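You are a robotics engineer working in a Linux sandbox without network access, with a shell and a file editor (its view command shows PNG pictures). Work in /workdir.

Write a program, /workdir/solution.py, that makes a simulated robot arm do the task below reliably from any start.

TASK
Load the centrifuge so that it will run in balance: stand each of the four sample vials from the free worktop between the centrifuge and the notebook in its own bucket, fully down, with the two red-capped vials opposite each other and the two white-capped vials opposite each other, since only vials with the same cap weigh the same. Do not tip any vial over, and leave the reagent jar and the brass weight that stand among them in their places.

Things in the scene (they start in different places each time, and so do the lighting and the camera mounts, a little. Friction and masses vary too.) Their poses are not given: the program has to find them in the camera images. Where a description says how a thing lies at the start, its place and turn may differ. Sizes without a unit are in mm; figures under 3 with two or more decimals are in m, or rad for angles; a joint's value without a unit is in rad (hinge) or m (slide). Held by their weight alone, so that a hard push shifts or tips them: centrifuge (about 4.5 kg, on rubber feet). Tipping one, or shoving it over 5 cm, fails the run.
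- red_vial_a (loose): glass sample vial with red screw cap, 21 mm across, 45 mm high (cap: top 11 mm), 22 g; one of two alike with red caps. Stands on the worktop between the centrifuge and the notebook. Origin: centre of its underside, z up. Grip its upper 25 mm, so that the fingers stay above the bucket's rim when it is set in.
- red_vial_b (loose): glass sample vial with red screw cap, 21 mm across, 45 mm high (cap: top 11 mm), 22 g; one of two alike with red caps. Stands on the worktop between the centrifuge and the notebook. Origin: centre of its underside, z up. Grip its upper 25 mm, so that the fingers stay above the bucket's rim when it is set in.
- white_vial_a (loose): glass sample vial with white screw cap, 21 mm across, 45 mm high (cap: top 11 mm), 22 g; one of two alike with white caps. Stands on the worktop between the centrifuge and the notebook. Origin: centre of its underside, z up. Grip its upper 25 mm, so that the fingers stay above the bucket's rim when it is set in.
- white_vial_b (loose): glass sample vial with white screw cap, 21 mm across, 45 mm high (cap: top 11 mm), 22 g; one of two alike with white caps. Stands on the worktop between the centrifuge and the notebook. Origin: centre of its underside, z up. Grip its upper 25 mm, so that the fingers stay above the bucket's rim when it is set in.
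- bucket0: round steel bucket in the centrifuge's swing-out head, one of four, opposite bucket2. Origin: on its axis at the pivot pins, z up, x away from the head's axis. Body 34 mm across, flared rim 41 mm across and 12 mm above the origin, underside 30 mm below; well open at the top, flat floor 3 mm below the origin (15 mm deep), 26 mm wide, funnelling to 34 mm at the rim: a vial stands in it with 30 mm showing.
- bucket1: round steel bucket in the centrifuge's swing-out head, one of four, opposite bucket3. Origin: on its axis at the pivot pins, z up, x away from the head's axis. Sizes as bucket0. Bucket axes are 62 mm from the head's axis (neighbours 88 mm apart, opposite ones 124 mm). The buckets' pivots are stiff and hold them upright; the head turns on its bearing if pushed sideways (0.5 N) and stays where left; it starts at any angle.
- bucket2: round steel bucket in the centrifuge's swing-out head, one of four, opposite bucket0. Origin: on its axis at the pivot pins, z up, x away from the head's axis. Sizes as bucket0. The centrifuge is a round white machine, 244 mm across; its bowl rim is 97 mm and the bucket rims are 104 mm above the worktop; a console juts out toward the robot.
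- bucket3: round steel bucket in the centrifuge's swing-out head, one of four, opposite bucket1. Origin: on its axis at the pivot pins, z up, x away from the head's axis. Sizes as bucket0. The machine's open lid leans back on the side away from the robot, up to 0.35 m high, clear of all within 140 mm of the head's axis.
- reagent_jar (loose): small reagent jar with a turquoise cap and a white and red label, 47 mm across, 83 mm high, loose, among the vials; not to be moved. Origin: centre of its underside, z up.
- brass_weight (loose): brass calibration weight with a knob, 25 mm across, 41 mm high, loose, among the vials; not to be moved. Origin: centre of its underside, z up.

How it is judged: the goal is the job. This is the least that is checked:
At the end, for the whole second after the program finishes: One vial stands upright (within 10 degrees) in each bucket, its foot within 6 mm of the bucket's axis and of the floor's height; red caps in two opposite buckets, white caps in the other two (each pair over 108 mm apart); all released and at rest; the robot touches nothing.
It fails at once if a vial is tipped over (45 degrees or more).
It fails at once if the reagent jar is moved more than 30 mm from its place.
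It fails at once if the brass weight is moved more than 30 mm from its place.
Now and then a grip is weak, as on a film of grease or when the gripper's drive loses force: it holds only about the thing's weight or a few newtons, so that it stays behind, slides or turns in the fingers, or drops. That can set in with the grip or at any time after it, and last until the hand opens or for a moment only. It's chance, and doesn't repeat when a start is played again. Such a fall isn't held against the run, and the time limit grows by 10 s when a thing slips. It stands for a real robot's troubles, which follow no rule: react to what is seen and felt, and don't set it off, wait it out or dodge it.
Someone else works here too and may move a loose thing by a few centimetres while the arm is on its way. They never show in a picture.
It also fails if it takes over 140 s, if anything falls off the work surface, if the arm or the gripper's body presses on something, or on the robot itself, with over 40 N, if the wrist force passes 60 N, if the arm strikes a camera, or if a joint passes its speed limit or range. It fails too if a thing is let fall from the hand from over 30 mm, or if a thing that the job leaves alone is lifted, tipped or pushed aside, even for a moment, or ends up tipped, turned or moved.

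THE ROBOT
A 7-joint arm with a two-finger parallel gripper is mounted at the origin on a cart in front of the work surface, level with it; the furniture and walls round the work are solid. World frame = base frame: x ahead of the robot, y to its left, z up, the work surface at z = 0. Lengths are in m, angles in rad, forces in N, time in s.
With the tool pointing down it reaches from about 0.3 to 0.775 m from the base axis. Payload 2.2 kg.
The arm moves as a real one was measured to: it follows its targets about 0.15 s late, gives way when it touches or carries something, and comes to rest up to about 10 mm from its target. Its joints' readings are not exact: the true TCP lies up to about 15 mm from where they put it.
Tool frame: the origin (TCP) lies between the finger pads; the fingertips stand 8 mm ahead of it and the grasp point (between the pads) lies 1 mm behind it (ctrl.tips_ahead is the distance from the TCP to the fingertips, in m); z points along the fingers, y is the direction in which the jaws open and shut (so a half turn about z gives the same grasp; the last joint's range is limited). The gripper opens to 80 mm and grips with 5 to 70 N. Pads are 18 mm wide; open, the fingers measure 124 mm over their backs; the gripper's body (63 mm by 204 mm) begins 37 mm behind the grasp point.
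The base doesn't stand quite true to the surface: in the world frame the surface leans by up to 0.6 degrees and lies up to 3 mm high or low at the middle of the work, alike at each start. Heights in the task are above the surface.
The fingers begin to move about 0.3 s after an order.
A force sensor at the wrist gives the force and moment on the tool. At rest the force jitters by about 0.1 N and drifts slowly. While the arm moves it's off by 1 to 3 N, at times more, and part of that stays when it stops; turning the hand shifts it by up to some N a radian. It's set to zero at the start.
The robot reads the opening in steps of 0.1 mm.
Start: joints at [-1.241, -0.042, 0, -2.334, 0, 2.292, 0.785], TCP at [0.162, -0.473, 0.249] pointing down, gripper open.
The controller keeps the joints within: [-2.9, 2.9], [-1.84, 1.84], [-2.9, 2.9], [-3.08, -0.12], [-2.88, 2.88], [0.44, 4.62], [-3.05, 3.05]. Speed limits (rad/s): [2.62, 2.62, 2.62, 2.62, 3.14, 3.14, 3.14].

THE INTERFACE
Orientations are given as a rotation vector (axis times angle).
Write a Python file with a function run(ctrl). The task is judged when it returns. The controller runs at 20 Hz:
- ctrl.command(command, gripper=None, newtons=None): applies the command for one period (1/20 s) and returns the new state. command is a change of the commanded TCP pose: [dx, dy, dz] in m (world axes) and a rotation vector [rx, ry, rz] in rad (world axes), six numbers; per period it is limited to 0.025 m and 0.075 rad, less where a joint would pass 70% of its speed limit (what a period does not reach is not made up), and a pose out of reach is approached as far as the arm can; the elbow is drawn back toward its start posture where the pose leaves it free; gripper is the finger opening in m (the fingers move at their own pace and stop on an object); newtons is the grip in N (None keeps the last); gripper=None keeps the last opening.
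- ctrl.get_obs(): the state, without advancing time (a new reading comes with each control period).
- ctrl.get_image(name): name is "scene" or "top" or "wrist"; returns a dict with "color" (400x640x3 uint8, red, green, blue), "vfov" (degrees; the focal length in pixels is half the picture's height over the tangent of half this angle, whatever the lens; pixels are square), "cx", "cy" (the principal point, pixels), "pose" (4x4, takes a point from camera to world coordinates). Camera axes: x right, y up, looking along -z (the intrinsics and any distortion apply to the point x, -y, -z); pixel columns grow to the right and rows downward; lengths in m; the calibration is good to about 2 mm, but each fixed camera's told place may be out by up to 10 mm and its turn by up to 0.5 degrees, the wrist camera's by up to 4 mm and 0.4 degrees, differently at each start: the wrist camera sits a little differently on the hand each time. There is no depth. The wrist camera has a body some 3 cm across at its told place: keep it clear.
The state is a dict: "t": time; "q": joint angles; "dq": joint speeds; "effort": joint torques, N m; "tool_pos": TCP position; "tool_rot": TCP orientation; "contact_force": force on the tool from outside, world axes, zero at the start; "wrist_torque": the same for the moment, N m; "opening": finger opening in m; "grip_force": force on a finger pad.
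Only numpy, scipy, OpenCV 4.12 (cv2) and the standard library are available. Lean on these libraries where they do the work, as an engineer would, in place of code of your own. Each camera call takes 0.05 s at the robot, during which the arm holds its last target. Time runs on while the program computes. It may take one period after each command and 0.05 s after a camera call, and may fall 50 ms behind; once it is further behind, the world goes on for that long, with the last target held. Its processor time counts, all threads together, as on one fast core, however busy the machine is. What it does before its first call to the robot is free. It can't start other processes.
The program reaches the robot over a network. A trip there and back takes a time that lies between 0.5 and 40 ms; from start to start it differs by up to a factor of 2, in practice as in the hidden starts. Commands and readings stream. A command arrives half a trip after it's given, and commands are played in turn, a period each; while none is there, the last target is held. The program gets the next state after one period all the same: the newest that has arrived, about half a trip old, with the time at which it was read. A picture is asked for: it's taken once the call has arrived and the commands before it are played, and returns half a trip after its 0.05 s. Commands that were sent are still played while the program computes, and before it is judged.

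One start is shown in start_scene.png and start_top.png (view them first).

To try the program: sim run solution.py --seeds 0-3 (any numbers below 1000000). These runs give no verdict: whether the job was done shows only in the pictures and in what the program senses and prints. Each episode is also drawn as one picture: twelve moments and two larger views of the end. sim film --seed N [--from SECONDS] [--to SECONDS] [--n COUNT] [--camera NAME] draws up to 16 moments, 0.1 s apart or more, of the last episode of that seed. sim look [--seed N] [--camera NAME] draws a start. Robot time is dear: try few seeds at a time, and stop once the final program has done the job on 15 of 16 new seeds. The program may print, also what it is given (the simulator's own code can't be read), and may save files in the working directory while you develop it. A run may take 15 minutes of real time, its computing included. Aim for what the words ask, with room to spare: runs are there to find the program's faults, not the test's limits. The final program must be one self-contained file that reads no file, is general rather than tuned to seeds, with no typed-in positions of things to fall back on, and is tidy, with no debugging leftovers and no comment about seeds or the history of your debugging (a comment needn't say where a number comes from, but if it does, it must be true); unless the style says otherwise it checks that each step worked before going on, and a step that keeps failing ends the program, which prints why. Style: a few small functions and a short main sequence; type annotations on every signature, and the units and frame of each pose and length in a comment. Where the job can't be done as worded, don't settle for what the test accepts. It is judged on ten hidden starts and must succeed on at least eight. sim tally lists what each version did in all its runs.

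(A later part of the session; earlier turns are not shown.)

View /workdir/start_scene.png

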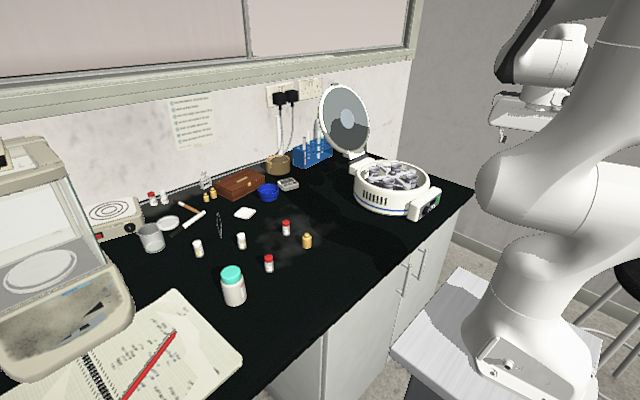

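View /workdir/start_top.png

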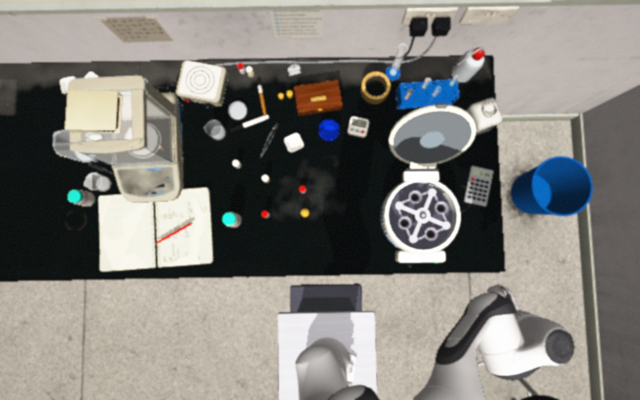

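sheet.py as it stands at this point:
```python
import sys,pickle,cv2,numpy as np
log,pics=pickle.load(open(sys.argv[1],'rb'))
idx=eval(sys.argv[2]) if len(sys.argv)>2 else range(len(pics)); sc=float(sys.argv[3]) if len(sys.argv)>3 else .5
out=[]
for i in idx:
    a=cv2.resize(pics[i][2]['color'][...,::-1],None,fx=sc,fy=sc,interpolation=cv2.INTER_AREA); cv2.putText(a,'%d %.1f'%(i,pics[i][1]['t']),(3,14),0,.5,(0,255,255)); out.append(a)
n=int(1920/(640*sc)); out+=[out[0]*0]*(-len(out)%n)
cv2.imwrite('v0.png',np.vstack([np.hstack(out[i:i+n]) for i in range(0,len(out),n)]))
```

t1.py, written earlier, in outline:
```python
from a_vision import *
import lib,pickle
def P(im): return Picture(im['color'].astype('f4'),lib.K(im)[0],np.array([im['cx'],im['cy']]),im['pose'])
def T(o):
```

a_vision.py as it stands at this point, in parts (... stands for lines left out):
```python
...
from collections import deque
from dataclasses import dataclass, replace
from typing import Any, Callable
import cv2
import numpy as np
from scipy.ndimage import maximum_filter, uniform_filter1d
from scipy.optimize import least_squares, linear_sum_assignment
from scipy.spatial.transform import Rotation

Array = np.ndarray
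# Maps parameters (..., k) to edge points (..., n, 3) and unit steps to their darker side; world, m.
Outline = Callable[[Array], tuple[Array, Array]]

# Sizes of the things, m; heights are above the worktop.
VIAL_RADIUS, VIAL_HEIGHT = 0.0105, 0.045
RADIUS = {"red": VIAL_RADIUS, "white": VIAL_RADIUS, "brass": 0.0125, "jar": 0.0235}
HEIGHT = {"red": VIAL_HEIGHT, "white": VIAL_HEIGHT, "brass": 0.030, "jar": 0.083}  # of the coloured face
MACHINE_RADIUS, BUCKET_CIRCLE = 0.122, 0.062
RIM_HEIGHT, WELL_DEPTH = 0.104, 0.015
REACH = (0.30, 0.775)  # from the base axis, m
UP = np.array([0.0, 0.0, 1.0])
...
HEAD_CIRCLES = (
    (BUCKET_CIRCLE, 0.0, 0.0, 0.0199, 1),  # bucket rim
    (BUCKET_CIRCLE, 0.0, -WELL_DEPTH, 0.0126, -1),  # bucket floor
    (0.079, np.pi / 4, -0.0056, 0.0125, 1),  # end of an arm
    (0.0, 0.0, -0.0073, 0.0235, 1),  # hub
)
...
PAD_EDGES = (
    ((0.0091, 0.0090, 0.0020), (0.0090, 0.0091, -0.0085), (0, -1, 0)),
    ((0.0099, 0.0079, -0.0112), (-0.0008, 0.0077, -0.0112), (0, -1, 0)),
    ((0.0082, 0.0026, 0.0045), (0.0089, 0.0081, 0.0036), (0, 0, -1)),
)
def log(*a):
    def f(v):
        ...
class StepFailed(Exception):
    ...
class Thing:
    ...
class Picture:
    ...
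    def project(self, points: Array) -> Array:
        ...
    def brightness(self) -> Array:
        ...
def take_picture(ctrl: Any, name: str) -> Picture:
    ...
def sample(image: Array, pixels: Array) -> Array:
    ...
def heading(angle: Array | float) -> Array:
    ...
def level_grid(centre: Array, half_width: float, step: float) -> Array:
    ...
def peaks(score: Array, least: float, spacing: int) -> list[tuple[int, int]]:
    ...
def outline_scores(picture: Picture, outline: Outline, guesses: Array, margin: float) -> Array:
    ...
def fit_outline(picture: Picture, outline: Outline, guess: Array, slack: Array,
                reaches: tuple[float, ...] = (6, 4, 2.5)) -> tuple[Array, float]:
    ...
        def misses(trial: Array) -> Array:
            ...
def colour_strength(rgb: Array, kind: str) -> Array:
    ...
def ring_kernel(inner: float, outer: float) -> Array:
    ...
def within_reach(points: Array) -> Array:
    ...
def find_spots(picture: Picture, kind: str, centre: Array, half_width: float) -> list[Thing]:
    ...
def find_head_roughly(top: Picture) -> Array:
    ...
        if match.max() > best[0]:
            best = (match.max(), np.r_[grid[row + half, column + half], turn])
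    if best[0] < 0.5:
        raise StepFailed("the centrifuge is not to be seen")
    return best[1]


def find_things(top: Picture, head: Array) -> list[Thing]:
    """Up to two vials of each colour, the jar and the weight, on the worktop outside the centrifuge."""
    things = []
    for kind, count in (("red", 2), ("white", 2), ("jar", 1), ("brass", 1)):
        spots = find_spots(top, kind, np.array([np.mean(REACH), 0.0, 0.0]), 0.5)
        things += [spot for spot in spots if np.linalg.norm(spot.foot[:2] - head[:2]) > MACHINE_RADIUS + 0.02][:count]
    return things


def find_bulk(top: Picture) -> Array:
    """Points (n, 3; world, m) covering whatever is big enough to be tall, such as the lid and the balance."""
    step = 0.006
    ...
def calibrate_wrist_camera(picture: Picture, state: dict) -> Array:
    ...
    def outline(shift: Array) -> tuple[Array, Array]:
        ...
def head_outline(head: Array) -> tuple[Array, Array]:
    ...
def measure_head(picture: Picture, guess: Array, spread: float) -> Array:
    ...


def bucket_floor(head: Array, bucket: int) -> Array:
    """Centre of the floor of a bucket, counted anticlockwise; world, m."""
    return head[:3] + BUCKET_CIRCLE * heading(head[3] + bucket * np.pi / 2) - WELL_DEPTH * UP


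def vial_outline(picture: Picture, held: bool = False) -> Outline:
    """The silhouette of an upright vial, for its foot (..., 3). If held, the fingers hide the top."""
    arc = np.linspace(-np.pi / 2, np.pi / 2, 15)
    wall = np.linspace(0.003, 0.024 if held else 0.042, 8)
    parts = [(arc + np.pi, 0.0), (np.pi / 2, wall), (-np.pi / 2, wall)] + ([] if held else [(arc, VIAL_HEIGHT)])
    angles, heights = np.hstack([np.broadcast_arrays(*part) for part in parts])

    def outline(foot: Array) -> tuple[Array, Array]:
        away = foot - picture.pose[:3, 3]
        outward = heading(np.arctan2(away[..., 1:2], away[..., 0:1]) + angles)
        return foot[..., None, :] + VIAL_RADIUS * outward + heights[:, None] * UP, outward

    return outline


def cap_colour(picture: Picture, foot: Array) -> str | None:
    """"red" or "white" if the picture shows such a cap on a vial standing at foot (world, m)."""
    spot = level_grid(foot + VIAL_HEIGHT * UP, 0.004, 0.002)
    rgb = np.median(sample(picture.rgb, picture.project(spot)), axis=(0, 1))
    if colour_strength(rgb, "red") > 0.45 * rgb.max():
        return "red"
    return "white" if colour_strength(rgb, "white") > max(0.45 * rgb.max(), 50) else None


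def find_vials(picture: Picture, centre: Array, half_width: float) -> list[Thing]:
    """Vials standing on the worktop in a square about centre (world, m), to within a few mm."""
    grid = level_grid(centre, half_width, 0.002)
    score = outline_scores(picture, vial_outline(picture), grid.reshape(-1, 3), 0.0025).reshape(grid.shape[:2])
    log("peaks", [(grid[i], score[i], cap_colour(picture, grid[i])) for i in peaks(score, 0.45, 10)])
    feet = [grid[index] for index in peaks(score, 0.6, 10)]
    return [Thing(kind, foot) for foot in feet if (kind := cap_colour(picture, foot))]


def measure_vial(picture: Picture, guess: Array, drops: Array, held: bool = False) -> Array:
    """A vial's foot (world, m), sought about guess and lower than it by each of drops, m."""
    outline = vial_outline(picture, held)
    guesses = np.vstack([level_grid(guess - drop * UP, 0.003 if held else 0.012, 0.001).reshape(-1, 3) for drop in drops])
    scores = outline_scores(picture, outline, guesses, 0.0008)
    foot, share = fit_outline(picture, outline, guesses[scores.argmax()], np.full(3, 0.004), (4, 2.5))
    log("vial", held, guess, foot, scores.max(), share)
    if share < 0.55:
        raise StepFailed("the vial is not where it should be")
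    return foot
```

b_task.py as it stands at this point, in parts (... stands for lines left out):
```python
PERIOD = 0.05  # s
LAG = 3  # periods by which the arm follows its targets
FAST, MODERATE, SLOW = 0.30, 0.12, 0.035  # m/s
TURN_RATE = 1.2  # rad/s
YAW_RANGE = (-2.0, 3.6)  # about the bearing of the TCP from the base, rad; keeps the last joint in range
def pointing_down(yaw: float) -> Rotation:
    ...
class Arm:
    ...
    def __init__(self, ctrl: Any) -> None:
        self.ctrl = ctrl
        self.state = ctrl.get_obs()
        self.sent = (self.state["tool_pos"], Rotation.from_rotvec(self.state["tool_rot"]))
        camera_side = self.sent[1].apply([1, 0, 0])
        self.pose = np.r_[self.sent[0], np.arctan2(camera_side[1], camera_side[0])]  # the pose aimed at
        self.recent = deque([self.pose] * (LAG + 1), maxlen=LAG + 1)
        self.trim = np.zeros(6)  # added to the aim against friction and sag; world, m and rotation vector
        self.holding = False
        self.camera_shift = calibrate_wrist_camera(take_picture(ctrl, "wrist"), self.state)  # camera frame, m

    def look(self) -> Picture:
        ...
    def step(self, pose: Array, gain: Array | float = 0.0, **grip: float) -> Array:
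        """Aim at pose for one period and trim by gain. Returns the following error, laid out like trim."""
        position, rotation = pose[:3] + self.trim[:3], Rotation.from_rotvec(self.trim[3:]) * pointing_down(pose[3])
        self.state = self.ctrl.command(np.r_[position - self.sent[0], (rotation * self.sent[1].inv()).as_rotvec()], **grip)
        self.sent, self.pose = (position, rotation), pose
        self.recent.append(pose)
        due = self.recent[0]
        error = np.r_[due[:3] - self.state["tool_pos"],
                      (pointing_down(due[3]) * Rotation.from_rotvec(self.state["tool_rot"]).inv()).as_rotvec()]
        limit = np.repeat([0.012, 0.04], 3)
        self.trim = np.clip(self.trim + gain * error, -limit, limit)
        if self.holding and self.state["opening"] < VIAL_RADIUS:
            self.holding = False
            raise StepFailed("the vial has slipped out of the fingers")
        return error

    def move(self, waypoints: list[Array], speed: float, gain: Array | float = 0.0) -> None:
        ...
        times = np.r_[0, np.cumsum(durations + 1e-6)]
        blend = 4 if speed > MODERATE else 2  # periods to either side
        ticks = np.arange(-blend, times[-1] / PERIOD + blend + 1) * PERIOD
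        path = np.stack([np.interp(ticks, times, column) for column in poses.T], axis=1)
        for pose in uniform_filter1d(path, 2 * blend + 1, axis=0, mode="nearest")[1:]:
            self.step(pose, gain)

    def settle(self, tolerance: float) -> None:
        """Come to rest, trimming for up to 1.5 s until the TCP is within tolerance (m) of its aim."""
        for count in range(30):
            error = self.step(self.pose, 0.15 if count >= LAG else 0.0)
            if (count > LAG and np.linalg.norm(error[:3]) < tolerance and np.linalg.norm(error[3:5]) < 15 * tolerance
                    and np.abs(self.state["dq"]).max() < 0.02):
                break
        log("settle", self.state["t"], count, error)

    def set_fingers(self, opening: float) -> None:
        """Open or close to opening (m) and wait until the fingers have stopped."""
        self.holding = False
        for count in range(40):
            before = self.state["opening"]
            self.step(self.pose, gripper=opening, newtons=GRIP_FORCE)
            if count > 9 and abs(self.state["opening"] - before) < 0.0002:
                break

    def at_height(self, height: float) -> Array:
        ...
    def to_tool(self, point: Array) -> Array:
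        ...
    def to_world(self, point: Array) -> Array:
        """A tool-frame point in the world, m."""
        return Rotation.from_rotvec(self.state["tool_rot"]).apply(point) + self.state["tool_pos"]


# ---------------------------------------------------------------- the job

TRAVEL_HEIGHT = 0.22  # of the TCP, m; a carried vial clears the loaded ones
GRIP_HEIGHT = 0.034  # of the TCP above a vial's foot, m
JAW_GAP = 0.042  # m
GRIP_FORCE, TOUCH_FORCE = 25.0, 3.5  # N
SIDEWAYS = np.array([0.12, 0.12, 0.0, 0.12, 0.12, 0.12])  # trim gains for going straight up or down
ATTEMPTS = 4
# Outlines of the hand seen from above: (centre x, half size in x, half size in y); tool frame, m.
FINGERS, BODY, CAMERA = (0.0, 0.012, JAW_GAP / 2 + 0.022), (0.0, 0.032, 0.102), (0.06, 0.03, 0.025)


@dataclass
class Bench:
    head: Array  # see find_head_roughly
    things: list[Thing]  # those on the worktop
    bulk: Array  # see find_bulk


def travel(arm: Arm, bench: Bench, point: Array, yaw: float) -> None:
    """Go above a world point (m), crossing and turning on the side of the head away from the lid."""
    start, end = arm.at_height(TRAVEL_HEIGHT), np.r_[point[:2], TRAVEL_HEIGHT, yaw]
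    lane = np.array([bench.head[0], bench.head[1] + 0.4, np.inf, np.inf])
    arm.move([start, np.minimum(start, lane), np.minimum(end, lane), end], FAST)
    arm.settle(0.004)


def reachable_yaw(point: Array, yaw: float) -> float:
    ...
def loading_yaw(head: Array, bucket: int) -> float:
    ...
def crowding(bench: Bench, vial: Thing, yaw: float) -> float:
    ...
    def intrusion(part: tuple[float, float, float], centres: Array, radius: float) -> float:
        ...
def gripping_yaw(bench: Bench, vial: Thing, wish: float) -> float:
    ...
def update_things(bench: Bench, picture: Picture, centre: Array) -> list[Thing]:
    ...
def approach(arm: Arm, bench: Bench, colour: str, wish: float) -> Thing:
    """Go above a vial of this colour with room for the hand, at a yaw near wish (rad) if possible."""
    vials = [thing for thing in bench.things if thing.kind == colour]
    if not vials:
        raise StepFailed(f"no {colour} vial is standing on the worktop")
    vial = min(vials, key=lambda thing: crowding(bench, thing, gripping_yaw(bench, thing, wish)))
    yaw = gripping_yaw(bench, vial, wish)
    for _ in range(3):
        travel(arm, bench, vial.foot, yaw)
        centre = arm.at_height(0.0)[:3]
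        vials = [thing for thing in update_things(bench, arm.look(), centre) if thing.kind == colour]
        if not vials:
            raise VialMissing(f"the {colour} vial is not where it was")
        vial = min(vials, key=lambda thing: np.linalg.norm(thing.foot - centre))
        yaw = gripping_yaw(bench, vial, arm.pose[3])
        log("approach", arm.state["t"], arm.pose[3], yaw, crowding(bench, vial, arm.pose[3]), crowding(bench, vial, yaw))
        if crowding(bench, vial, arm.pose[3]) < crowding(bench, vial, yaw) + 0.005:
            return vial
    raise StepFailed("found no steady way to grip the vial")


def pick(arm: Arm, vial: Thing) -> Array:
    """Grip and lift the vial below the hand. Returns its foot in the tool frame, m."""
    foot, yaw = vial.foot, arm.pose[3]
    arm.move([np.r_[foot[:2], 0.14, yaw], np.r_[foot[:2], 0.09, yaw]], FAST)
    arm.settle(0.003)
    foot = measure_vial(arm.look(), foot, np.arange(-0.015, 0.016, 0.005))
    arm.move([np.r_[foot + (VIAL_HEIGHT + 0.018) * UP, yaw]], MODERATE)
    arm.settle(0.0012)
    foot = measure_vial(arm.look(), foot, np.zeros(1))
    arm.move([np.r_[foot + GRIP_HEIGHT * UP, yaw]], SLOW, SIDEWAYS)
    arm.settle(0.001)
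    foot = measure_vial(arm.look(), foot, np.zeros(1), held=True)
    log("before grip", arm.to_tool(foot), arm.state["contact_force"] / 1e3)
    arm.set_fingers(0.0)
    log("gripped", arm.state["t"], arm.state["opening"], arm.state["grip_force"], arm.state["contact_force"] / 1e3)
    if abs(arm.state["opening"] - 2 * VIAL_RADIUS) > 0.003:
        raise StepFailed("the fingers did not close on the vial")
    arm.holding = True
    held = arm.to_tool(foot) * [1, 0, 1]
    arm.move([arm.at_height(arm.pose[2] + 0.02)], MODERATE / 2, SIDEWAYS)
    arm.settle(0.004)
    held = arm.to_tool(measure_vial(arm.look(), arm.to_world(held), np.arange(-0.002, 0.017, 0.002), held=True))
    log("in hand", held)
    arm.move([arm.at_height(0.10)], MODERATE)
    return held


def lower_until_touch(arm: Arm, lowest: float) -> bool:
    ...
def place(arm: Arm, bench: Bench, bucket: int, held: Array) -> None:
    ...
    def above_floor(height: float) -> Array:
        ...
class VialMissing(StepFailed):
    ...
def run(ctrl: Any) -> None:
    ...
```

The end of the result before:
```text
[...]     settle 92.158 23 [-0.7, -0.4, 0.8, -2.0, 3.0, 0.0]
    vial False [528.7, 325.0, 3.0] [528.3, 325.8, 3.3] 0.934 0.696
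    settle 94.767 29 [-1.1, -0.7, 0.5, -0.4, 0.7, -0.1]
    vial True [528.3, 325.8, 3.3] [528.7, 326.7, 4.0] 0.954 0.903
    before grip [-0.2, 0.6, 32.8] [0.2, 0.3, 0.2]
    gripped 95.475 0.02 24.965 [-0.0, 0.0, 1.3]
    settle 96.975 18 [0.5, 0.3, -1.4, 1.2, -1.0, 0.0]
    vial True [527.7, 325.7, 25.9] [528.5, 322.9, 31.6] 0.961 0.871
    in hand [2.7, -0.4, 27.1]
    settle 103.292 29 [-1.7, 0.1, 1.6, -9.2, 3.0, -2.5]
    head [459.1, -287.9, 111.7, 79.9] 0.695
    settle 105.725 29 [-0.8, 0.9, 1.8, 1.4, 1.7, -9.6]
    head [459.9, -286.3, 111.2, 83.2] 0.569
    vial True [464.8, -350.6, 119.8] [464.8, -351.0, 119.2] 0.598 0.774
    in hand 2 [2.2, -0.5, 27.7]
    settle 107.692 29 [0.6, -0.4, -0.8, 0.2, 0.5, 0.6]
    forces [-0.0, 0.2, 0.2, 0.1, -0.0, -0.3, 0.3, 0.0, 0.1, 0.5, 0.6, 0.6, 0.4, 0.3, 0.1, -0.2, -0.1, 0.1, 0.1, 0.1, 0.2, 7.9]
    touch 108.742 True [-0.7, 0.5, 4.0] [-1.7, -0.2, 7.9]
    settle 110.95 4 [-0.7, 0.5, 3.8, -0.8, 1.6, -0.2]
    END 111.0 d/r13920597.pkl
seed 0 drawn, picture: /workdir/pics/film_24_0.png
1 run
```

```bash
cd /workdir; python3 sheet.py d/r13920597.pkl "range(2,23)" .75
```

View /workdir/v0.png

View /workdir/pics/film_24_0.png

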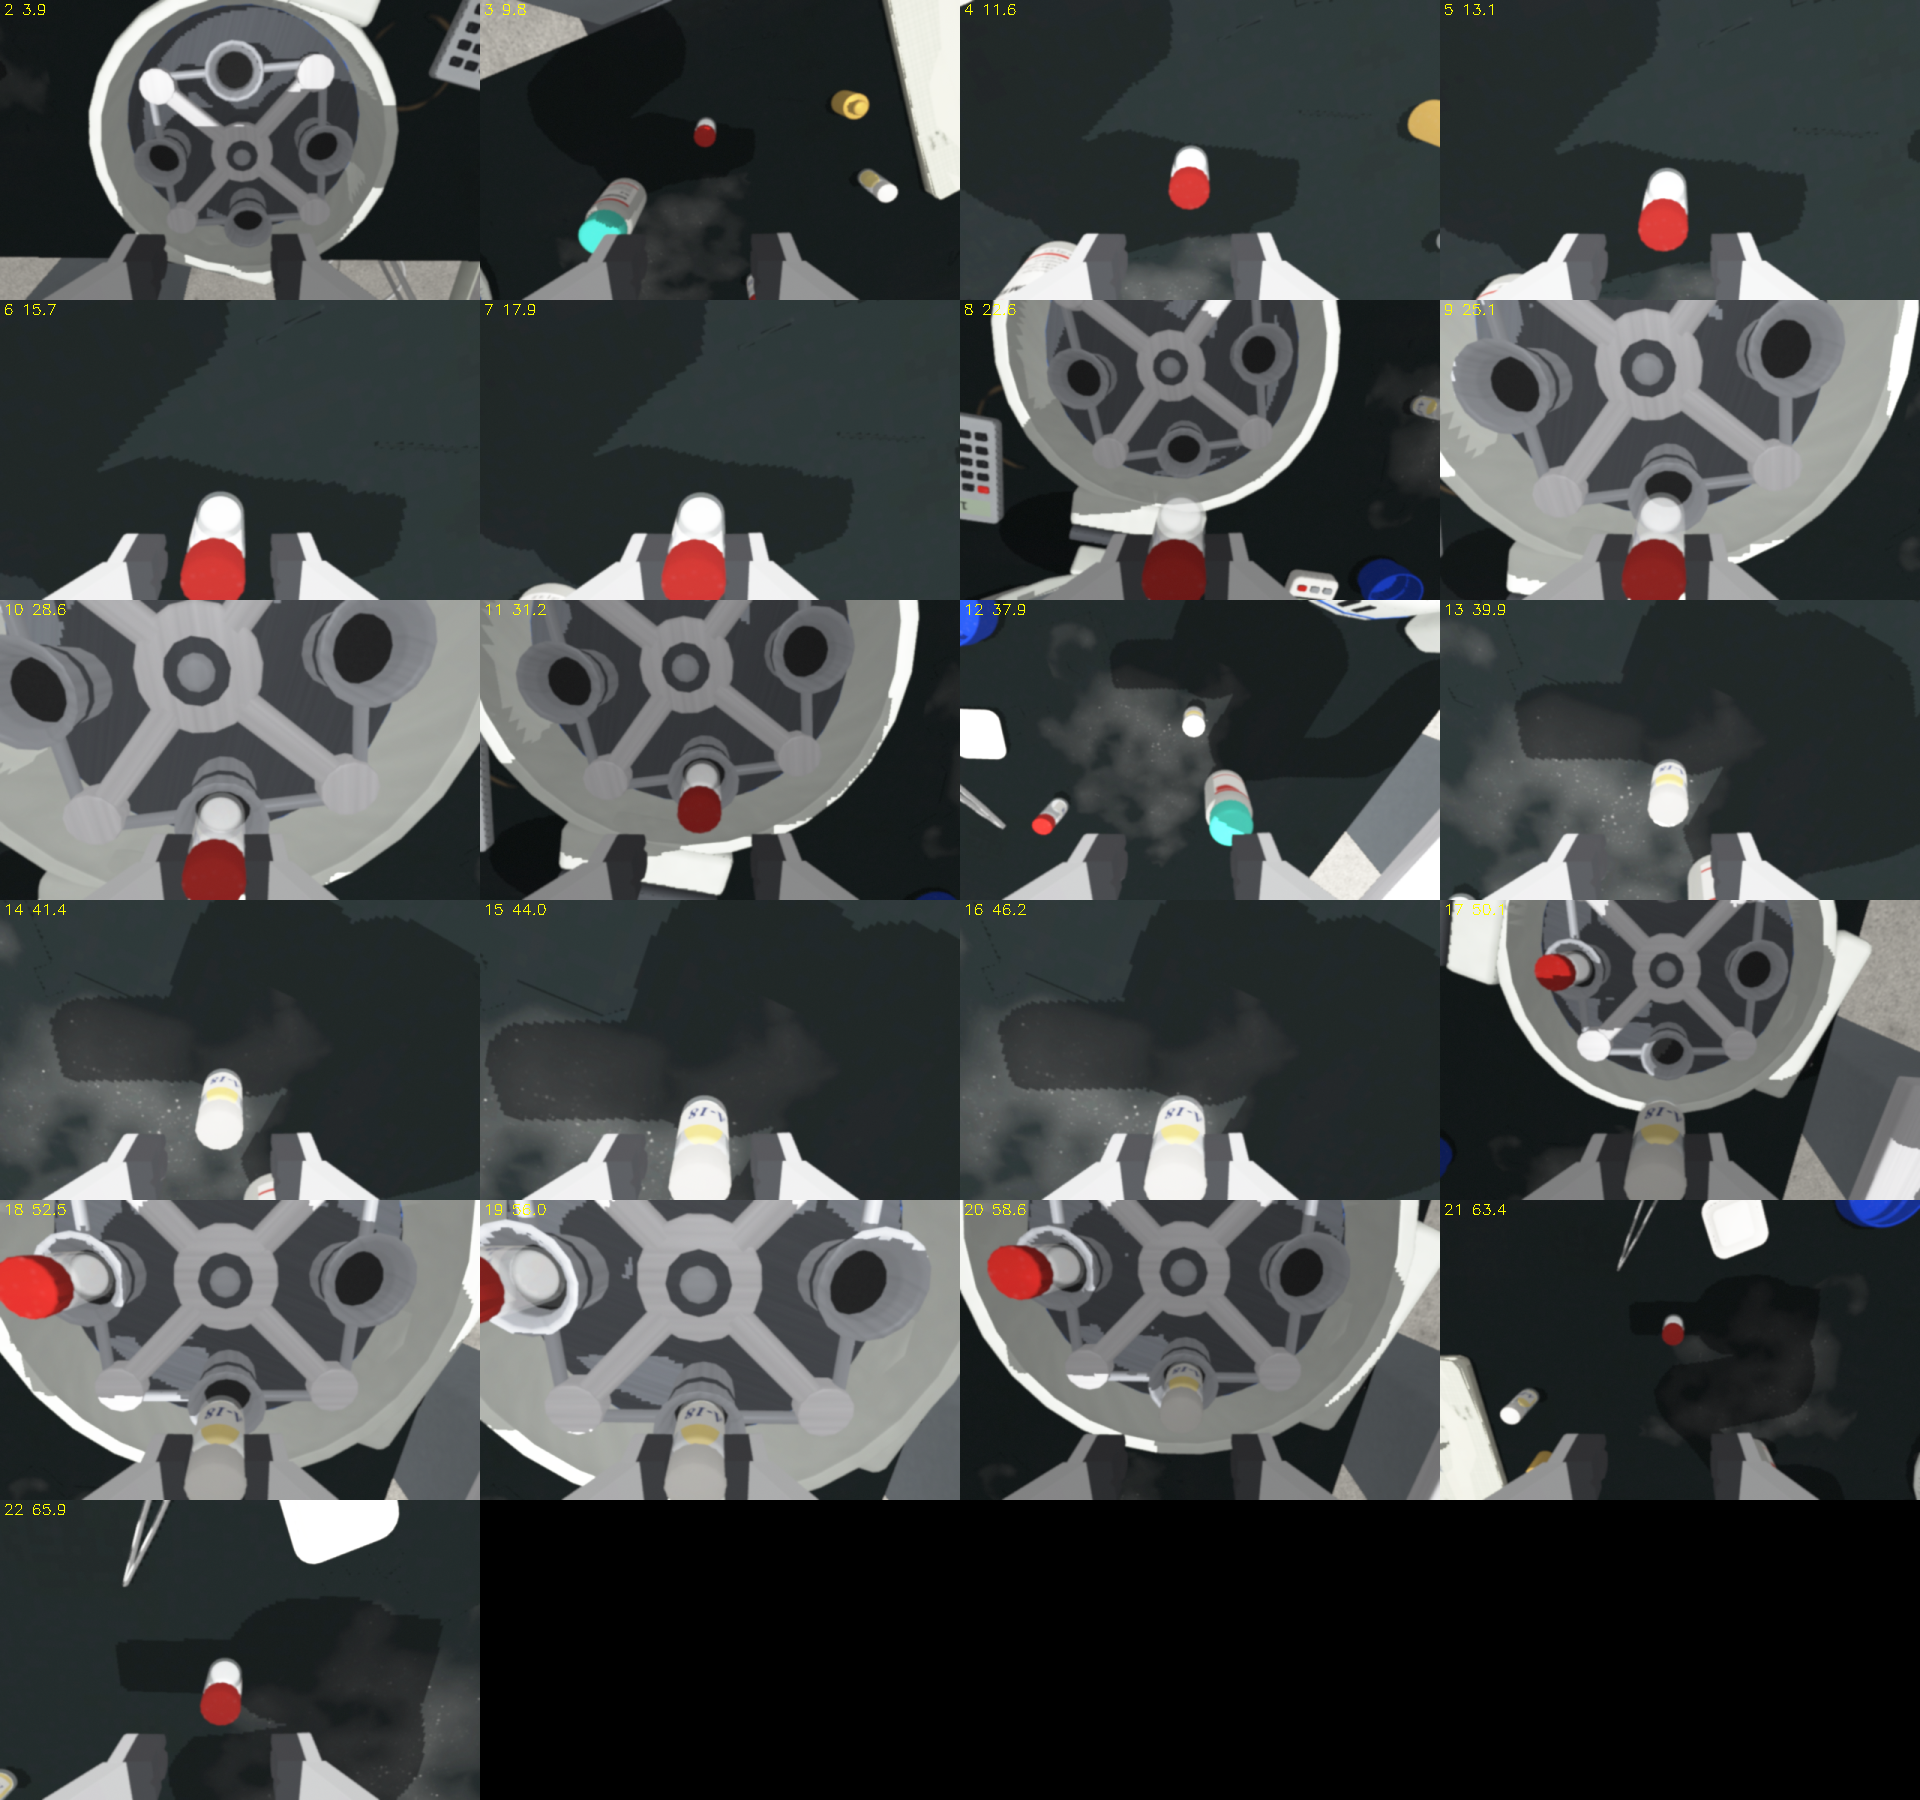

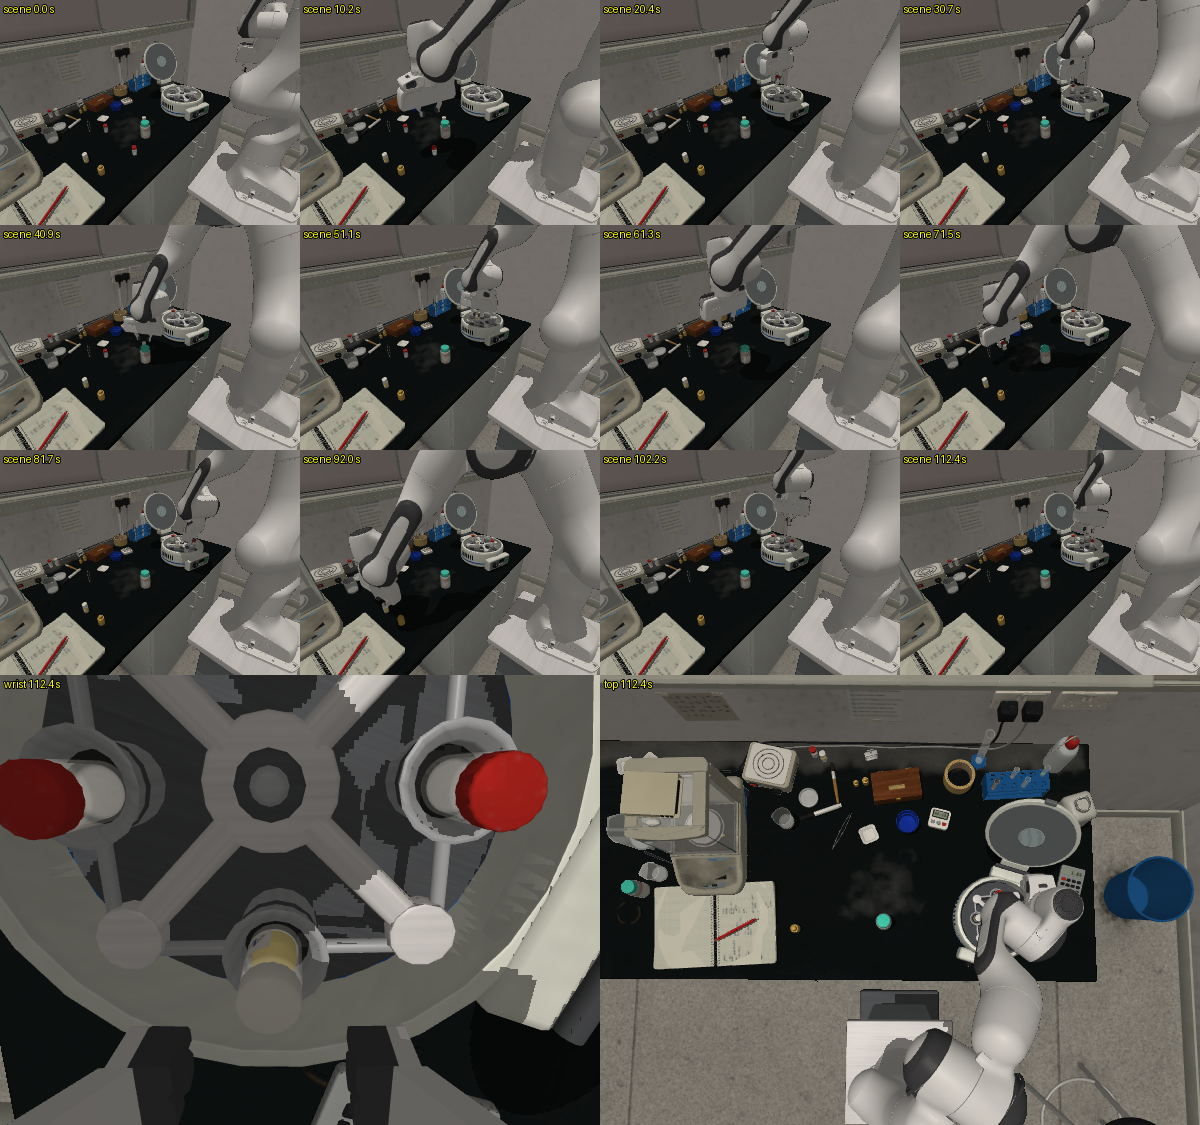

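```bash
cd /workdir; cat > t4.py <<'E'
from t1 import *
import a_vision
log_,pics=pickle.load(open('d/r13920597.pkl','rb'))
c=calibrate_wrist_camera(P(pics[0][2]),pics[0][1])
def PC(im):
    p=P(im);q=p.pose.copy();q[:3,3]+=q[:3,:3]@c;return replace(p,pose=q)
print(np.abs([o['dq'] for o in log_[60:75]]).max(1).round(3))
out=[]
for i0,f in ((4,[408,168,2]),(13,[521,-18,5]),(22,[623,152,6]),(31,[528,325,5])):
  for i in (i0,i0+1,i0+2):
    pic=PC(pics[i][2]); g=np.array(f)/1e3
    # cap only, for several radii
    arc=np.linspace(-1.75,1.75,40)
    r=[]
    for R in (.0100,.0105):
      def ol(p):
        a=p-pic.pose[:3,3]; o=heading(np.arctan2(a[...,1:2],a[...,0:1])+arc); return p[...,None,:]+R*o+.045*UP,o
      G=np.vstack([level_grid(g+d*UP,.005,.0005).reshape(-1,3) for d in np.arange(-6,7,2)/1e3]); q=G[outline_scores(pic,ol,G,.0005).argmax()]
      r.append((fit_outline(pic,ol,q,np.full(3,.02),(3,2.5,2))[0]*1e3).round(1))
    print(i,(pic.pose[:3,3]*1e3).round(1),*r)
    u=pic.project(g+.022*UP).astype(int); u[1]=min(u[1],320)
    a=cv2.resize(pics[i][2]['color'][u[1]-80:u[1]+80,u[0]-50:u[0]+50,::-1],None,fx=3,fy=3,interpolation=cv2.INTER_CUBIC); out.append(a)
cv2.imwrite('v0.png',np.vstack([np.hstack(out[:6]),np.hstack(out[6:])]))
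E
python3 t4.py
```

View /workdir/v0.png

```text
[0.065 0.064 0.061 0.061 0.06  0.001 0.004 0.038 0.108 0.191 0.279 0.373
 0.471 0.572 0.675]
4 [342.8 196.6 172.6] [403.5 169.8   7.3] [406.7 168.4   1.1]
5 [340.9 199.6 145.4] [403.7 170.3   6.1] [406.7 168.9   1.6]
6 [342.3 201.7 117.2] [403.4 170.8   5.4] [406.6 169.2   2. ]
13 [549.1 -90.4 173.6] [522.4 -20.2   7.5] [521.1 -16.6   1.3]
14 [545.5 -88.3 152. ] [522.4 -20.5   7.8] [521.3 -17.1   2.9]
15 [546.8 -88.  121.4] [522.1 -20.3   7. ] [520.8 -16.8   3.6]
22 [700.1 144.8 173.6] [626.2 151.5   8.6] [622.5 151.9   2.6]
23 [696.6 146.2 151. ] [626.5 151.9   8.8] [623.  152.2   4. ]
24 [698.1 147.2 122.9] [626.2 152.2   8. ] [622.7 152.5   4.6]
31 [535.2 250.  172.3] [528.9 321.4   8.9] [528.6 325.    2.9]
32 [530.2 250.8 149.4] [528.2 321.9   8.5] [528.1 325.4   3.7]
33 [530.3 252.  121.1] [527.6 321.7   8. ] [527.5 325.5   4.3]
```

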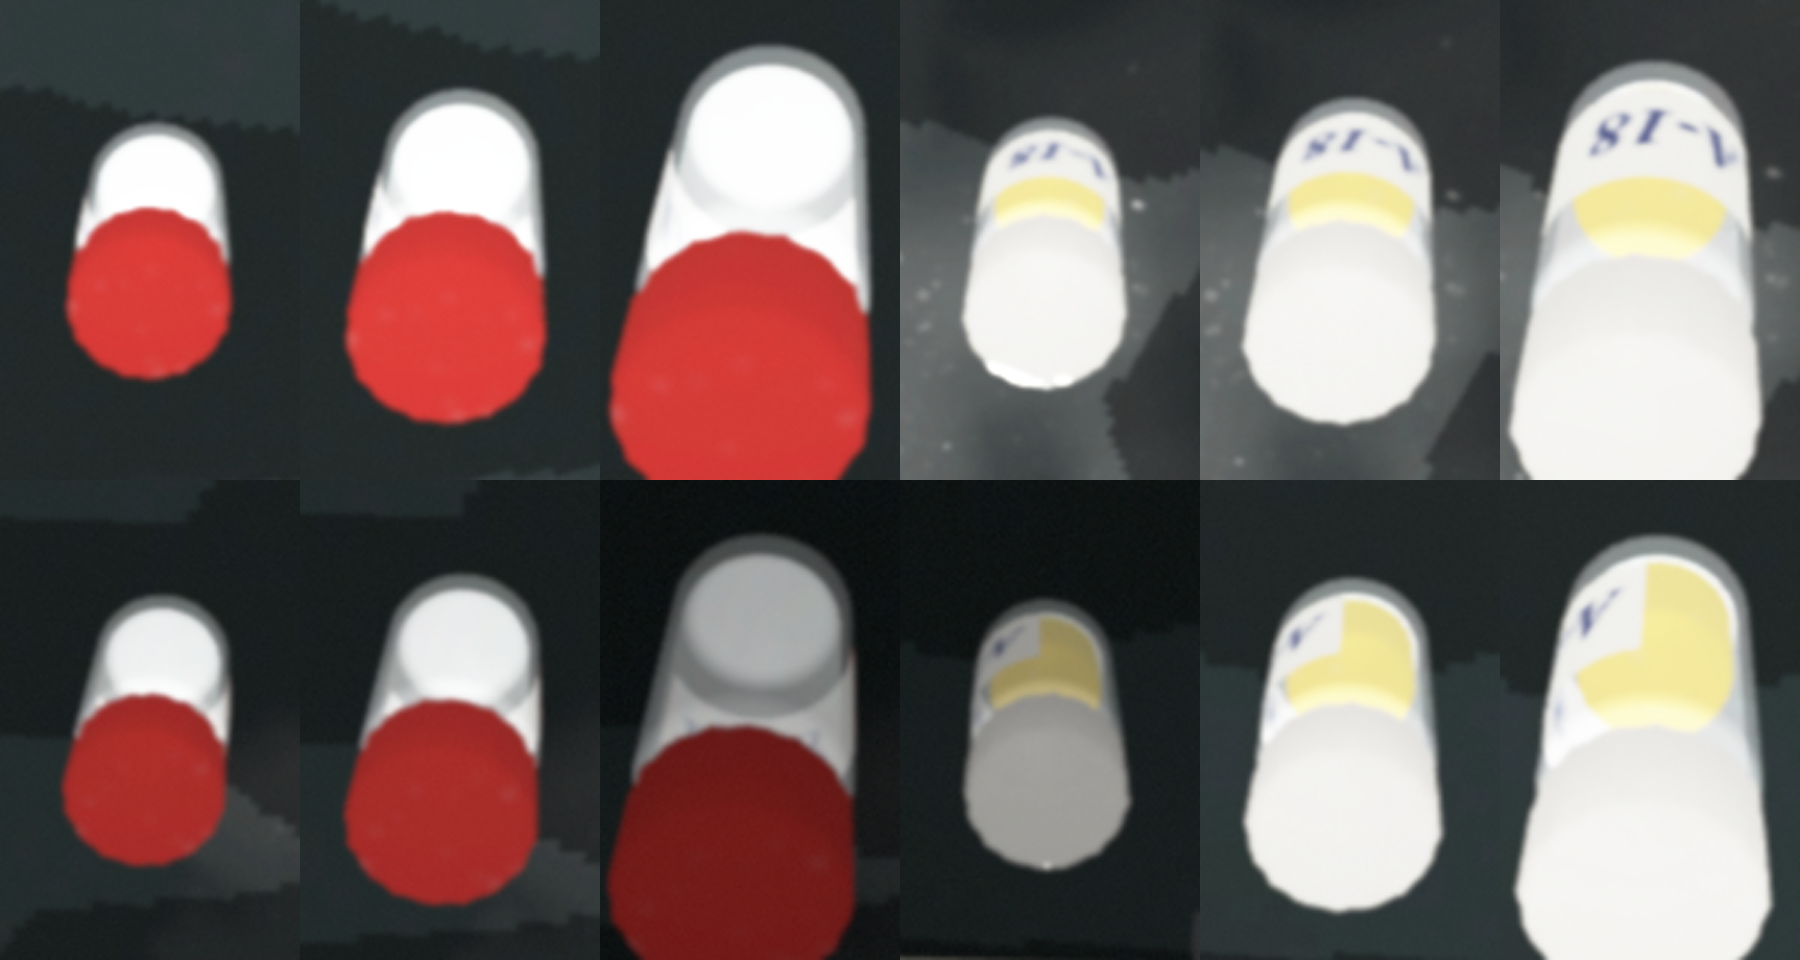

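```bash
cd /workdir; python3 - <<'E'
s=open('a_vision.py').read()
s=s.replace("VIAL_RADIUS, VIAL_HEIGHT = 0.0105, 0.045","VIAL_RADIUS, VIAL_HEIGHT, CAP_HEIGHT = 0.0102, 0.045, 0.011")
a=s.index('def vial_outline'); b=s.index('def cap_colour')
s=s[:a]+'''def vial_outline(picture: Picture, cap_only: bool) -> Outline:
    """The silhouette of an upright vial, or of just its cap, for the vial's foot (..., 3)."""
    arc = np.linspace(-np.pi / 2, np.pi / 2, 25 if cap_only else 13)
    wall = np.linspace(VIAL_HEIGHT - CAP_HEIGHT + 0.003 if cap_only else 0.004, VIAL_HEIGHT - 0.002, 6)
    parts = [(arc, VIAL_HEIGHT), (np.pi / 2, wall), (-np.pi / 2, wall)] + ([] if cap_only else [(arc + np.pi, 0.0)])
    angles, heights = np.hstack([np.broadcast_arrays(*part) for part in parts])

    def outline(foot: Array) -> tuple[Array, Array]:
        away = foot - picture.pose[:3, 3]
        outward = heading(np.arctan2(away[..., 1:2], away[..., 0:1]) + angles)
        return foot[..., None, :] + VIAL_RADIUS * outward + heights[:, None] * UP, outward

    return outline


'''+s[b:]
s=s.replace("vial_outline(picture), grid","vial_outline(picture, False), grid").replace("peaks(score, 0.6, 10)]","peaks(score, 0.7, 10)]").replace("peaks(score, 0.45, 10)])","peaks(score, 0.55, 10)])")
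s=s[:s.index('def measure_vial')]+'''def measure_vial(picture: Picture, guess: Array, spread: float) -> Array:
    """The foot (world, m) of a standing vial that is within spread (m) of guess."""
    guesses = np.vstack([level_grid(guess + lift * UP, spread, 0.001).reshape(-1, 3)
                         for lift in np.linspace(-spread, spread, 7)])
    scores = outline_scores(picture, vial_outline(picture, False), guesses, 0.0008)
    foot, share = fit_outline(picture, vial_outline(picture, True), guesses[scores.argmax()], np.full(3, spread), (4, 2.5))
    log("vial", guess, foot, scores.max(), share)
    if scores.max() < 0.5 or share < 0.6:
        raise StepFailed("the vial is not where it should be")
    return foot


def measure_rise(picture: Picture, foot: Array, colour: str) -> float | None:
    """How much higher (m) than foot (world, m) a vial is, or None if none of this colour is there.

    Goes by the cap's lower edge, which shows against any background: the hue turns red there, or, on
    a white-capped vial, loses the yellow of the sample.
    """
    step, span = 0.00025, 6
    rises = np.arange(-0.018, 0.010, step)
    toward = picture.pose[:3, 3] - foot
    front = foot + VIAL_RADIUS * heading(np.arctan2(toward[1], toward[0]) + np.linspace(-0.35, 0.35, 9))
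    rgb = sample(picture.rgb, picture.project(front + (VIAL_HEIGHT - CAP_HEIGHT + rises)[:, None, None] * UP))
    hue = np.median((rgb[..., 0] - rgb[..., 1 if colour == "red" else 2]) / (rgb[..., 0] + 10), axis=1)
    change = np.nan_to_num(np.convolve(hue, np.repeat([1, -1], span) / span, "valid")) * (1 if colour == "red" else -1)
    log("rise", rises[change.argmax() + span] * 1e3, change.max())
    return float(rises[change.argmax() + span]) if change.max() > (0.25 if colour == "red" else 0.07) else None
'''
s=s.replace('''def find_things(top: Picture, head: Array) -> list[Thing]:
    """Up to two vials of each colour, the jar and the weight, on the worktop outside the centrifuge."""
    things = []
    for kind, count in (("red", 2), ("white", 2), ("jar", 1), ("brass", 1)):
        spots = find_spots(top, kind, np.array([np.mean(REACH), 0.0, 0.0]), 0.5)
        things += [spot for spot in spots if np.linalg.norm(spot.foot[:2] - head[:2]) > MACHINE_RADIUS + 0.02][:count]
''','''def find_things(top: Picture, head: Array, colours: list[str]) -> list[Thing]:
    """The jar, the weight and vials with the listed cap colours, on the worktop left of the centrifuge."""
    things = []
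    for kind in RADIUS:
        spots = find_spots(top, kind, np.array([np.mean(REACH), head[1] + 0.4, 0.0]), 0.35)
        spots = [spot for spot in spots if np.linalg.norm(spot.foot[:2] - head[:2]) > MACHINE_RADIUS + 0.01]
        things += spots[:(colours + ["jar", "brass"]).count(kind)]
''')
s=s.replace('''@dataclass
class Thing''','''class VialLost(StepFailed):
    """A vial is no longer where the map has it."""


@dataclass
class Thing''')
open('a_vision.py','w').write(s)

s=open('b_task.py').read()
a=s.index('    def settle'); b=s.index('    def set_fingers')
s=s[:a]+'''    def settle(self, tolerance: float) -> None:
        """Come to rest, trimming for up to 1.5 s until the TCP is within about tolerance (m) of its aim."""
        for count in range(30):
            before = self.state["tool_pos"]
            error = self.step(self.pose, 0.18 if count >= LAG else 0.0)
            miss = np.linalg.norm(error * [1, 1, 0.5, 0.04, 0.04, 0.0])
            if count >= LAG and miss < tolerance and np.linalg.norm(self.state["tool_pos"] - before) < 0.0003:
                break
        log("settle", self.state["t"], count, error)

'''+s[b:]
s=s.replace('raise StepFailed("the vial has slipped','raise VialLost("the vial has slipped').replace("VialMissing(f","VialLost(f")
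s=s.replace("arm.settle(0.004)\n\n\ndef reach","arm.settle(0.008)\n\n\ndef reach")
s=s[:s.index('def pick(')]+'''def close_in(arm: Arm, vial: Thing) -> None:
    """Bring the open fingers down round the vial below the hand, measuring it anew on the way."""
    yaw = arm.pose[3]
    arm.move([np.r_[vial.foot[:2], 0.15, yaw], np.r_[vial.foot[:2], 0.095, yaw]], FAST)
    arm.settle(0.005)
    vial.foot = measure_vial(arm.look(), vial.foot, 0.015)
    arm.move([np.r_[vial.foot + (VIAL_HEIGHT + 0.018) * UP, yaw]], MODERATE)
    arm.settle(0.002)
    vial.foot = measure_vial(arm.look(), vial.foot, 0.003)
    for _ in range(3):
        arm.move([np.r_[vial.foot + GRIP_HEIGHT * UP, yaw]], SLOW, SIDEWAYS)
        arm.settle(0.0015)
        vial.foot = measure_vial(arm.look(), vial.foot, 0.002)
        log("before grip", arm.to_tool(vial.foot))
        if (np.abs(arm.to_tool(vial.foot) - [0, 0, GRIP_HEIGHT]) < [0.003, 0.002, 0.003]).all():
            return
    raise StepFailed("the fingers would not centre on the vial")


def foot_in_hand(arm: Arm, picture: Picture, colour: str) -> Array:
    """Where the held vial's foot is now, should it have slid along its axis; tool frame, m."""
    rise = measure_rise(picture, arm.to_world(arm.held), colour)
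    if rise is None:
        raise VialLost("the vial is not to be seen in the fingers")
    return arm.held - [0, 0, rise]


def pick(arm: Arm, vial: Thing) -> None:
    """Grip the vial between the open fingers and lift it, checking that the grip holds."""
    held = arm.to_tool(vial.foot) * [1, 0, 1]
    arm.set_fingers(0.0)
    log("gripped", arm.state["t"], arm.state["opening"], arm.state["grip_force"], arm.state["contact_force"] / 1e3)
    if abs(arm.state["opening"] - 2 * VIAL_RADIUS) > 0.003:
        raise StepFailed("the fingers did not close on the vial")
    arm.held = held
    arm.move([arm.at_height(arm.pose[2] + 0.012)], SLOW, SIDEWAYS)
    arm.settle(0.005)
    arm.held = foot_in_hand(arm, arm.look(), vial.kind)
    if arm.held[2] - held[2] > 0.003 or arm.state["grip_force"] < GRIP_FORCE / 2:
        raise StepFailed("the grip is weak")
    arm.move([arm.at_height(arm.pose[2] + 0.025)], MODERATE)


def carrying_pose(arm: Arm, foot: Array) -> Array:
    """The pose, at the present yaw, that puts the held vial's foot at a world point (m)."""
    return np.r_[foot - pointing_down(arm.pose[3]).apply(arm.held), arm.pose[3]]


def lower_onto(arm: Arm, floor: Array) -> float:
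    """Lower the held vial until it touches, at most just past floor (world, m). Returns its height over floor, m."""
    forces = [arm.state["contact_force"][2]] * 3
    while arm.pose[2] > carrying_pose(arm, floor)[2] - 0.008 and min(forces[-3:]) - np.median(forces) < TOUCH_FORCE:
        arm.step(arm.at_height(arm.pose[2] - 0.6 * SLOW * PERIOD), SIDEWAYS)
        forces.append(arm.state["contact_force"][2])
    log("forces", np.array(forces) / 1e3)
    log("touch", arm.state["t"], arm.to_world(arm.held) - floor, arm.state["contact_force"] / 1e3)
    arm.move([arm.at_height(arm.state["tool_pos"][2])], MODERATE)
    return float(arm.to_world(arm.held)[2] - floor[2])


def let_go(arm: Arm) -> None:
    """Open the fingers and draw them straight up, clear of the vial."""
    arm.set_fingers(JAW_GAP)
    arm.move([arm.at_height(min(arm.pose[2] + 0.035, TRAVEL_HEIGHT))], MODERATE)


def place(arm: Arm, bench: Bench, bucket: int, colour: str) -> None:
    """Carry the held vial to the bucket and stand it on its floor."""
    travel(arm, bench, bucket_floor(bench.head, bucket), loading_yaw(bench.head, bucket))
    for spread, clearance in ((0.012, 0.012), (0.003, 0.005)):
        picture = arm.look()
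        bench.head = measure_head(picture, bench.head, spread)
        arm.held = foot_in_hand(arm, picture, colour)
        arm.move([carrying_pose(arm, bucket_floor(bench.head, bucket) + (WELL_DEPTH + clearance) * UP)], MODERATE)
        arm.settle(clearance / 5)
    floor = bucket_floor(bench.head, bucket)
    lower_onto(arm, floor)
    gap = arm.to_world(foot_in_hand(arm, arm.look(), colour))[2] - floor[2]
    if gap > 0.005:
        raise StepFailed(f"the vial stopped {gap * 1000:.0f} mm above the bucket's floor")
    let_go(arm)


def is_seated(arm: Arm, bench: Bench, bucket: int, colour: str) -> bool:
    """Whether a vial of this colour stands fully down in the bucket below the hand."""
    arm.settle(0.008)
    picture = arm.look()
    bench.head = measure_head(picture, bench.head, 0.012)
    rise = measure_rise(picture, bucket_floor(bench.head, bucket), colour)
    return rise is not None and abs(rise) < 0.007


def put_back(arm: Arm, bench: Bench, vial: Thing, yaw: float) -> None:
    """Stand the held vial where it was gripped at yaw (rad)."""
    if np.linalg.norm(arm.pose[:2] - vial.foot[:2]) > 0.01:
        travel(arm, bench, vial.foot, yaw)
        arm.move([carrying_pose(arm, vial.foot + 0.015 * UP)], MODERATE)
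        arm.settle(0.003)
    lower_onto(arm, vial.foot)


def load(arm: Arm, bench: Bench, bucket: int) -> None:
    """One attempt at filling the bucket. If it fails, the hand is left empty."""
    colour = LOADING_ORDER[bucket]
    vial = approach(arm, bench, colour, loading_yaw(bench.head, bucket))
    yaw = arm.pose[3]
    try:
        close_in(arm, vial)
        pick(arm, vial)
        place(arm, bench, bucket, colour)
    except StepFailed:
        if arm.held is not None:
            put_back(arm, bench, vial, yaw)
        let_go(arm)
        raise
    if not is_seated(arm, bench, bucket, colour):
        raise VialLost("the vial is not standing in its bucket")
    bench.things = [thing for thing in bench.things if thing is not vial]


def fill_bucket(arm: Arm, bench: Bench, bucket: int) -> None:
    """Load the bucket, trying again after a failure and mapping the worktop anew after a loss."""
    for _ in range(ATTEMPTS):
        try:
            return load(arm, bench, bucket)
        except StepFailed as failure:
            print(f"bucket {bucket}, at {arm.state['t']:.0f} s: {failure}")
            lost = isinstance(failure, VialLost) and not any(
                np.linalg.norm(thing.foot[:2] - arm.pose[:2]) < 0.01 for thing in bench.things)
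        if lost:
            travel(arm, bench, bucket_floor(bench.head, bucket), loading_yaw(bench.head, bucket))
            seated = is_seated(arm, bench, bucket, LOADING_ORDER[bucket])
            travel(arm, bench, arm.home, reachable_yaw(arm.home, arm.pose[3]))
            bench.things = find_things(take_picture(arm.ctrl, "top"), bench.head, LOADING_ORDER[bucket + seated:])
            if seated:
                return None
    raise StepFailed(f"bucket {bucket} could not be loaded in {ATTEMPTS} attempts")


def survey(arm: Arm) -> Bench:
    """Map the worktop from the top camera, then measure the head from above it."""
    top = take_picture(arm.ctrl, "top")
    head = find_head_roughly(top)
    bench = Bench(head, find_things(top, head, LOADING_ORDER), find_bulk(top))
    arm.step(arm.pose, gripper=JAW_GAP)
    travel(arm, bench, head, 0.0)
    bench.head = measure_head(arm.look(), head, 0.027)
    return bench


def run(ctrl: Any) -> None:
    cv2.setNumThreads(1)
    try:
        arm = Arm(ctrl)
        bench = survey(arm)
        for bucket in range(4):
            fill_bucket(arm, bench, bucket)
        arm.move([arm.at_height(TRAVEL_HEIGHT)], MODERATE)
        print("All four vials are seated.")
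    except StepFailed as failure:
        print(f"Stopped: {failure}")
'''
s=s.replace("        self.holding = False\n        self.camera_shift","        self.home = self.pose[:3]  # out of the top camera's way; world, m\n        self.held: Array | None = None  # the foot of the vial in the fingers; tool frame, m\n        self.camera_shift")
s=s.replace("if self.holding and","if self.held is not None and").replace("self.holding = False","self.held = None")
s=s.replace("GRIP_HEIGHT = 0.034","GRIP_HEIGHT = 0.033").replace("25.0, 3.5","25.0, 2.0").replace("ATTEMPTS = 4\n",'ATTEMPTS = 4\nLOADING_ORDER = ["red", "white", "red", "white"]  # round the head, so that like faces like\n')
open('b_task.py','w').write(s)
E
cat > t5.py <<'E'
from t1 import *
log_,pics=pickle.load(open('d/r13920597.pkl','rb'))
c=calibrate_wrist_camera(P(pics[0][2]),pics[0][1])
def PC(im):
    p=P(im);q=p.pose.copy();q[:3,3]+=q[:3,:3]@c;return replace(p,pose=q)
for k,(i0,f) in enumerate(((4,[409,164,0]),(13,[523,-20,0]),(22,[625,150,0]),(31,[533,324,0]))):
  g=np.array(f)/1e3; col=['red','white'][k%2]
  for i,sp in zip((i0,i0+1,i0+2),(.015,.003,.002)): g=measure_vial(PC(pics[i][2]),g,sp)
  h=(np.linalg.inv(T(pics[i][1]))@np.r_[g,1])*[1,0,1,1];print(h)
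  for i in range(i0+3,i0+7): measure_rise(PC(pics[i][2]),(T(pics[i][1])@h)[:3],col)
  p=PC(pics[i0+7][2]);hd=measure_head(p,np.array([.461,-.287,.111,.08]),.012);measure_rise(p,bucket_floor(hd,k),col)
  p=PC(pics[i0+4][2]);hd=measure_head(p,np.array([.461,-.287,.111,.08]),.012);measure_rise(p,bucket_floor(hd,k),'red');measure_rise(p,bucket_floor(hd,k),'white')
E
python3 t5.py
```

```text
vial [409.0, 164.0, 0.0] [403.5, 169.7, 7.0] 0.931 1.0
vial [403.5, 169.7, 7.0] [403.4, 170.3, 6.1] 0.955 1.0
vial [403.4, 170.3, 6.1] [405.0, 170.0, 3.8] 0.747 0.633
[ 0.00427497 -0.          0.02912856  1.        ]
rise 2.75 0.533
rise 2.25 0.536
rise 2.25 0.53
rise 2.0 0.522
head [461.6, -287.7, 112.2, 86.3] 0.45
rise 4.5 0.413
head [461.1, -289.0, 112.9, 87.9] 0.543
rise -4.0 0.012
rise 5.5 0.015
vial [523.0, -20.0, 0.0] [522.6, -20.7, 8.0] 0.887 1.0
vial [522.6, -20.7, 8.0] [522.4, -20.6, 7.6] 0.925 1.0
vial [522.4, -20.6, 7.6] [521.2, -18.1, 4.4] 0.683 0.607
[-1.91352932e-04  0.00000000e+00  3.25779379e-02  1.00000000e+00]
rise 2.25 0.11
rise 2.25 0.225
rise 1.75 0.223
rise 2.5 0.223
head [463.4, -286.0, 112.1, 73.3] 0.469
rise 1.5 0.166
head [463.3, -287.1, 111.9, 85.5] 0.656
rise -5.75 0.01
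rise -5.0 0.01
vial [625.0, 150.0, 0.0] [626.5, 151.5, 8.6] 0.953 1.0
vial [626.5, 151.5, 8.6] [626.2, 151.9, 8.2] 0.968 1.0
vial [626.2, 151.9, 8.2] [625.1, 152.3, 7.0] 0.793 1.0
[0.00155445 0.         0.03117394 1.        ]
rise 3.0 0.535
rise 3.25 0.533
rise 3.25 0.534
rise 3.75 0.549
head [461.5, -285.1, 111.2, 82.5] 0.581
rise -1.0 0.379
head [461.0, -286.0, 111.1, 69.8] 0.707
rise -8.0 0.02
rise -4.25 0.018
vial [533.0, 324.0, 0.0] [528.9, 321.8, 8.0] 0.925 1.0
vial [528.9, 321.8, 8.0] [528.2, 321.9, 8.2] 0.93 0.973
vial [528.2, 321.9, 8.2] [527.5, 324.2, 6.2] 0.725 0.769
[0.00204852 0.         0.03059046 1.        ]
rise 2.0 0.115
rise 2.5 0.198
rise 1.5 0.201
rise 1.5 0.199
head [459.7, -286.8, 111.2, 86.7] 0.613
rise 3.25 0.158
head [459.1, -287.8, 111.7, 79.8] 0.689
rise -3.0 0.017
rise -15.25 0.008
```

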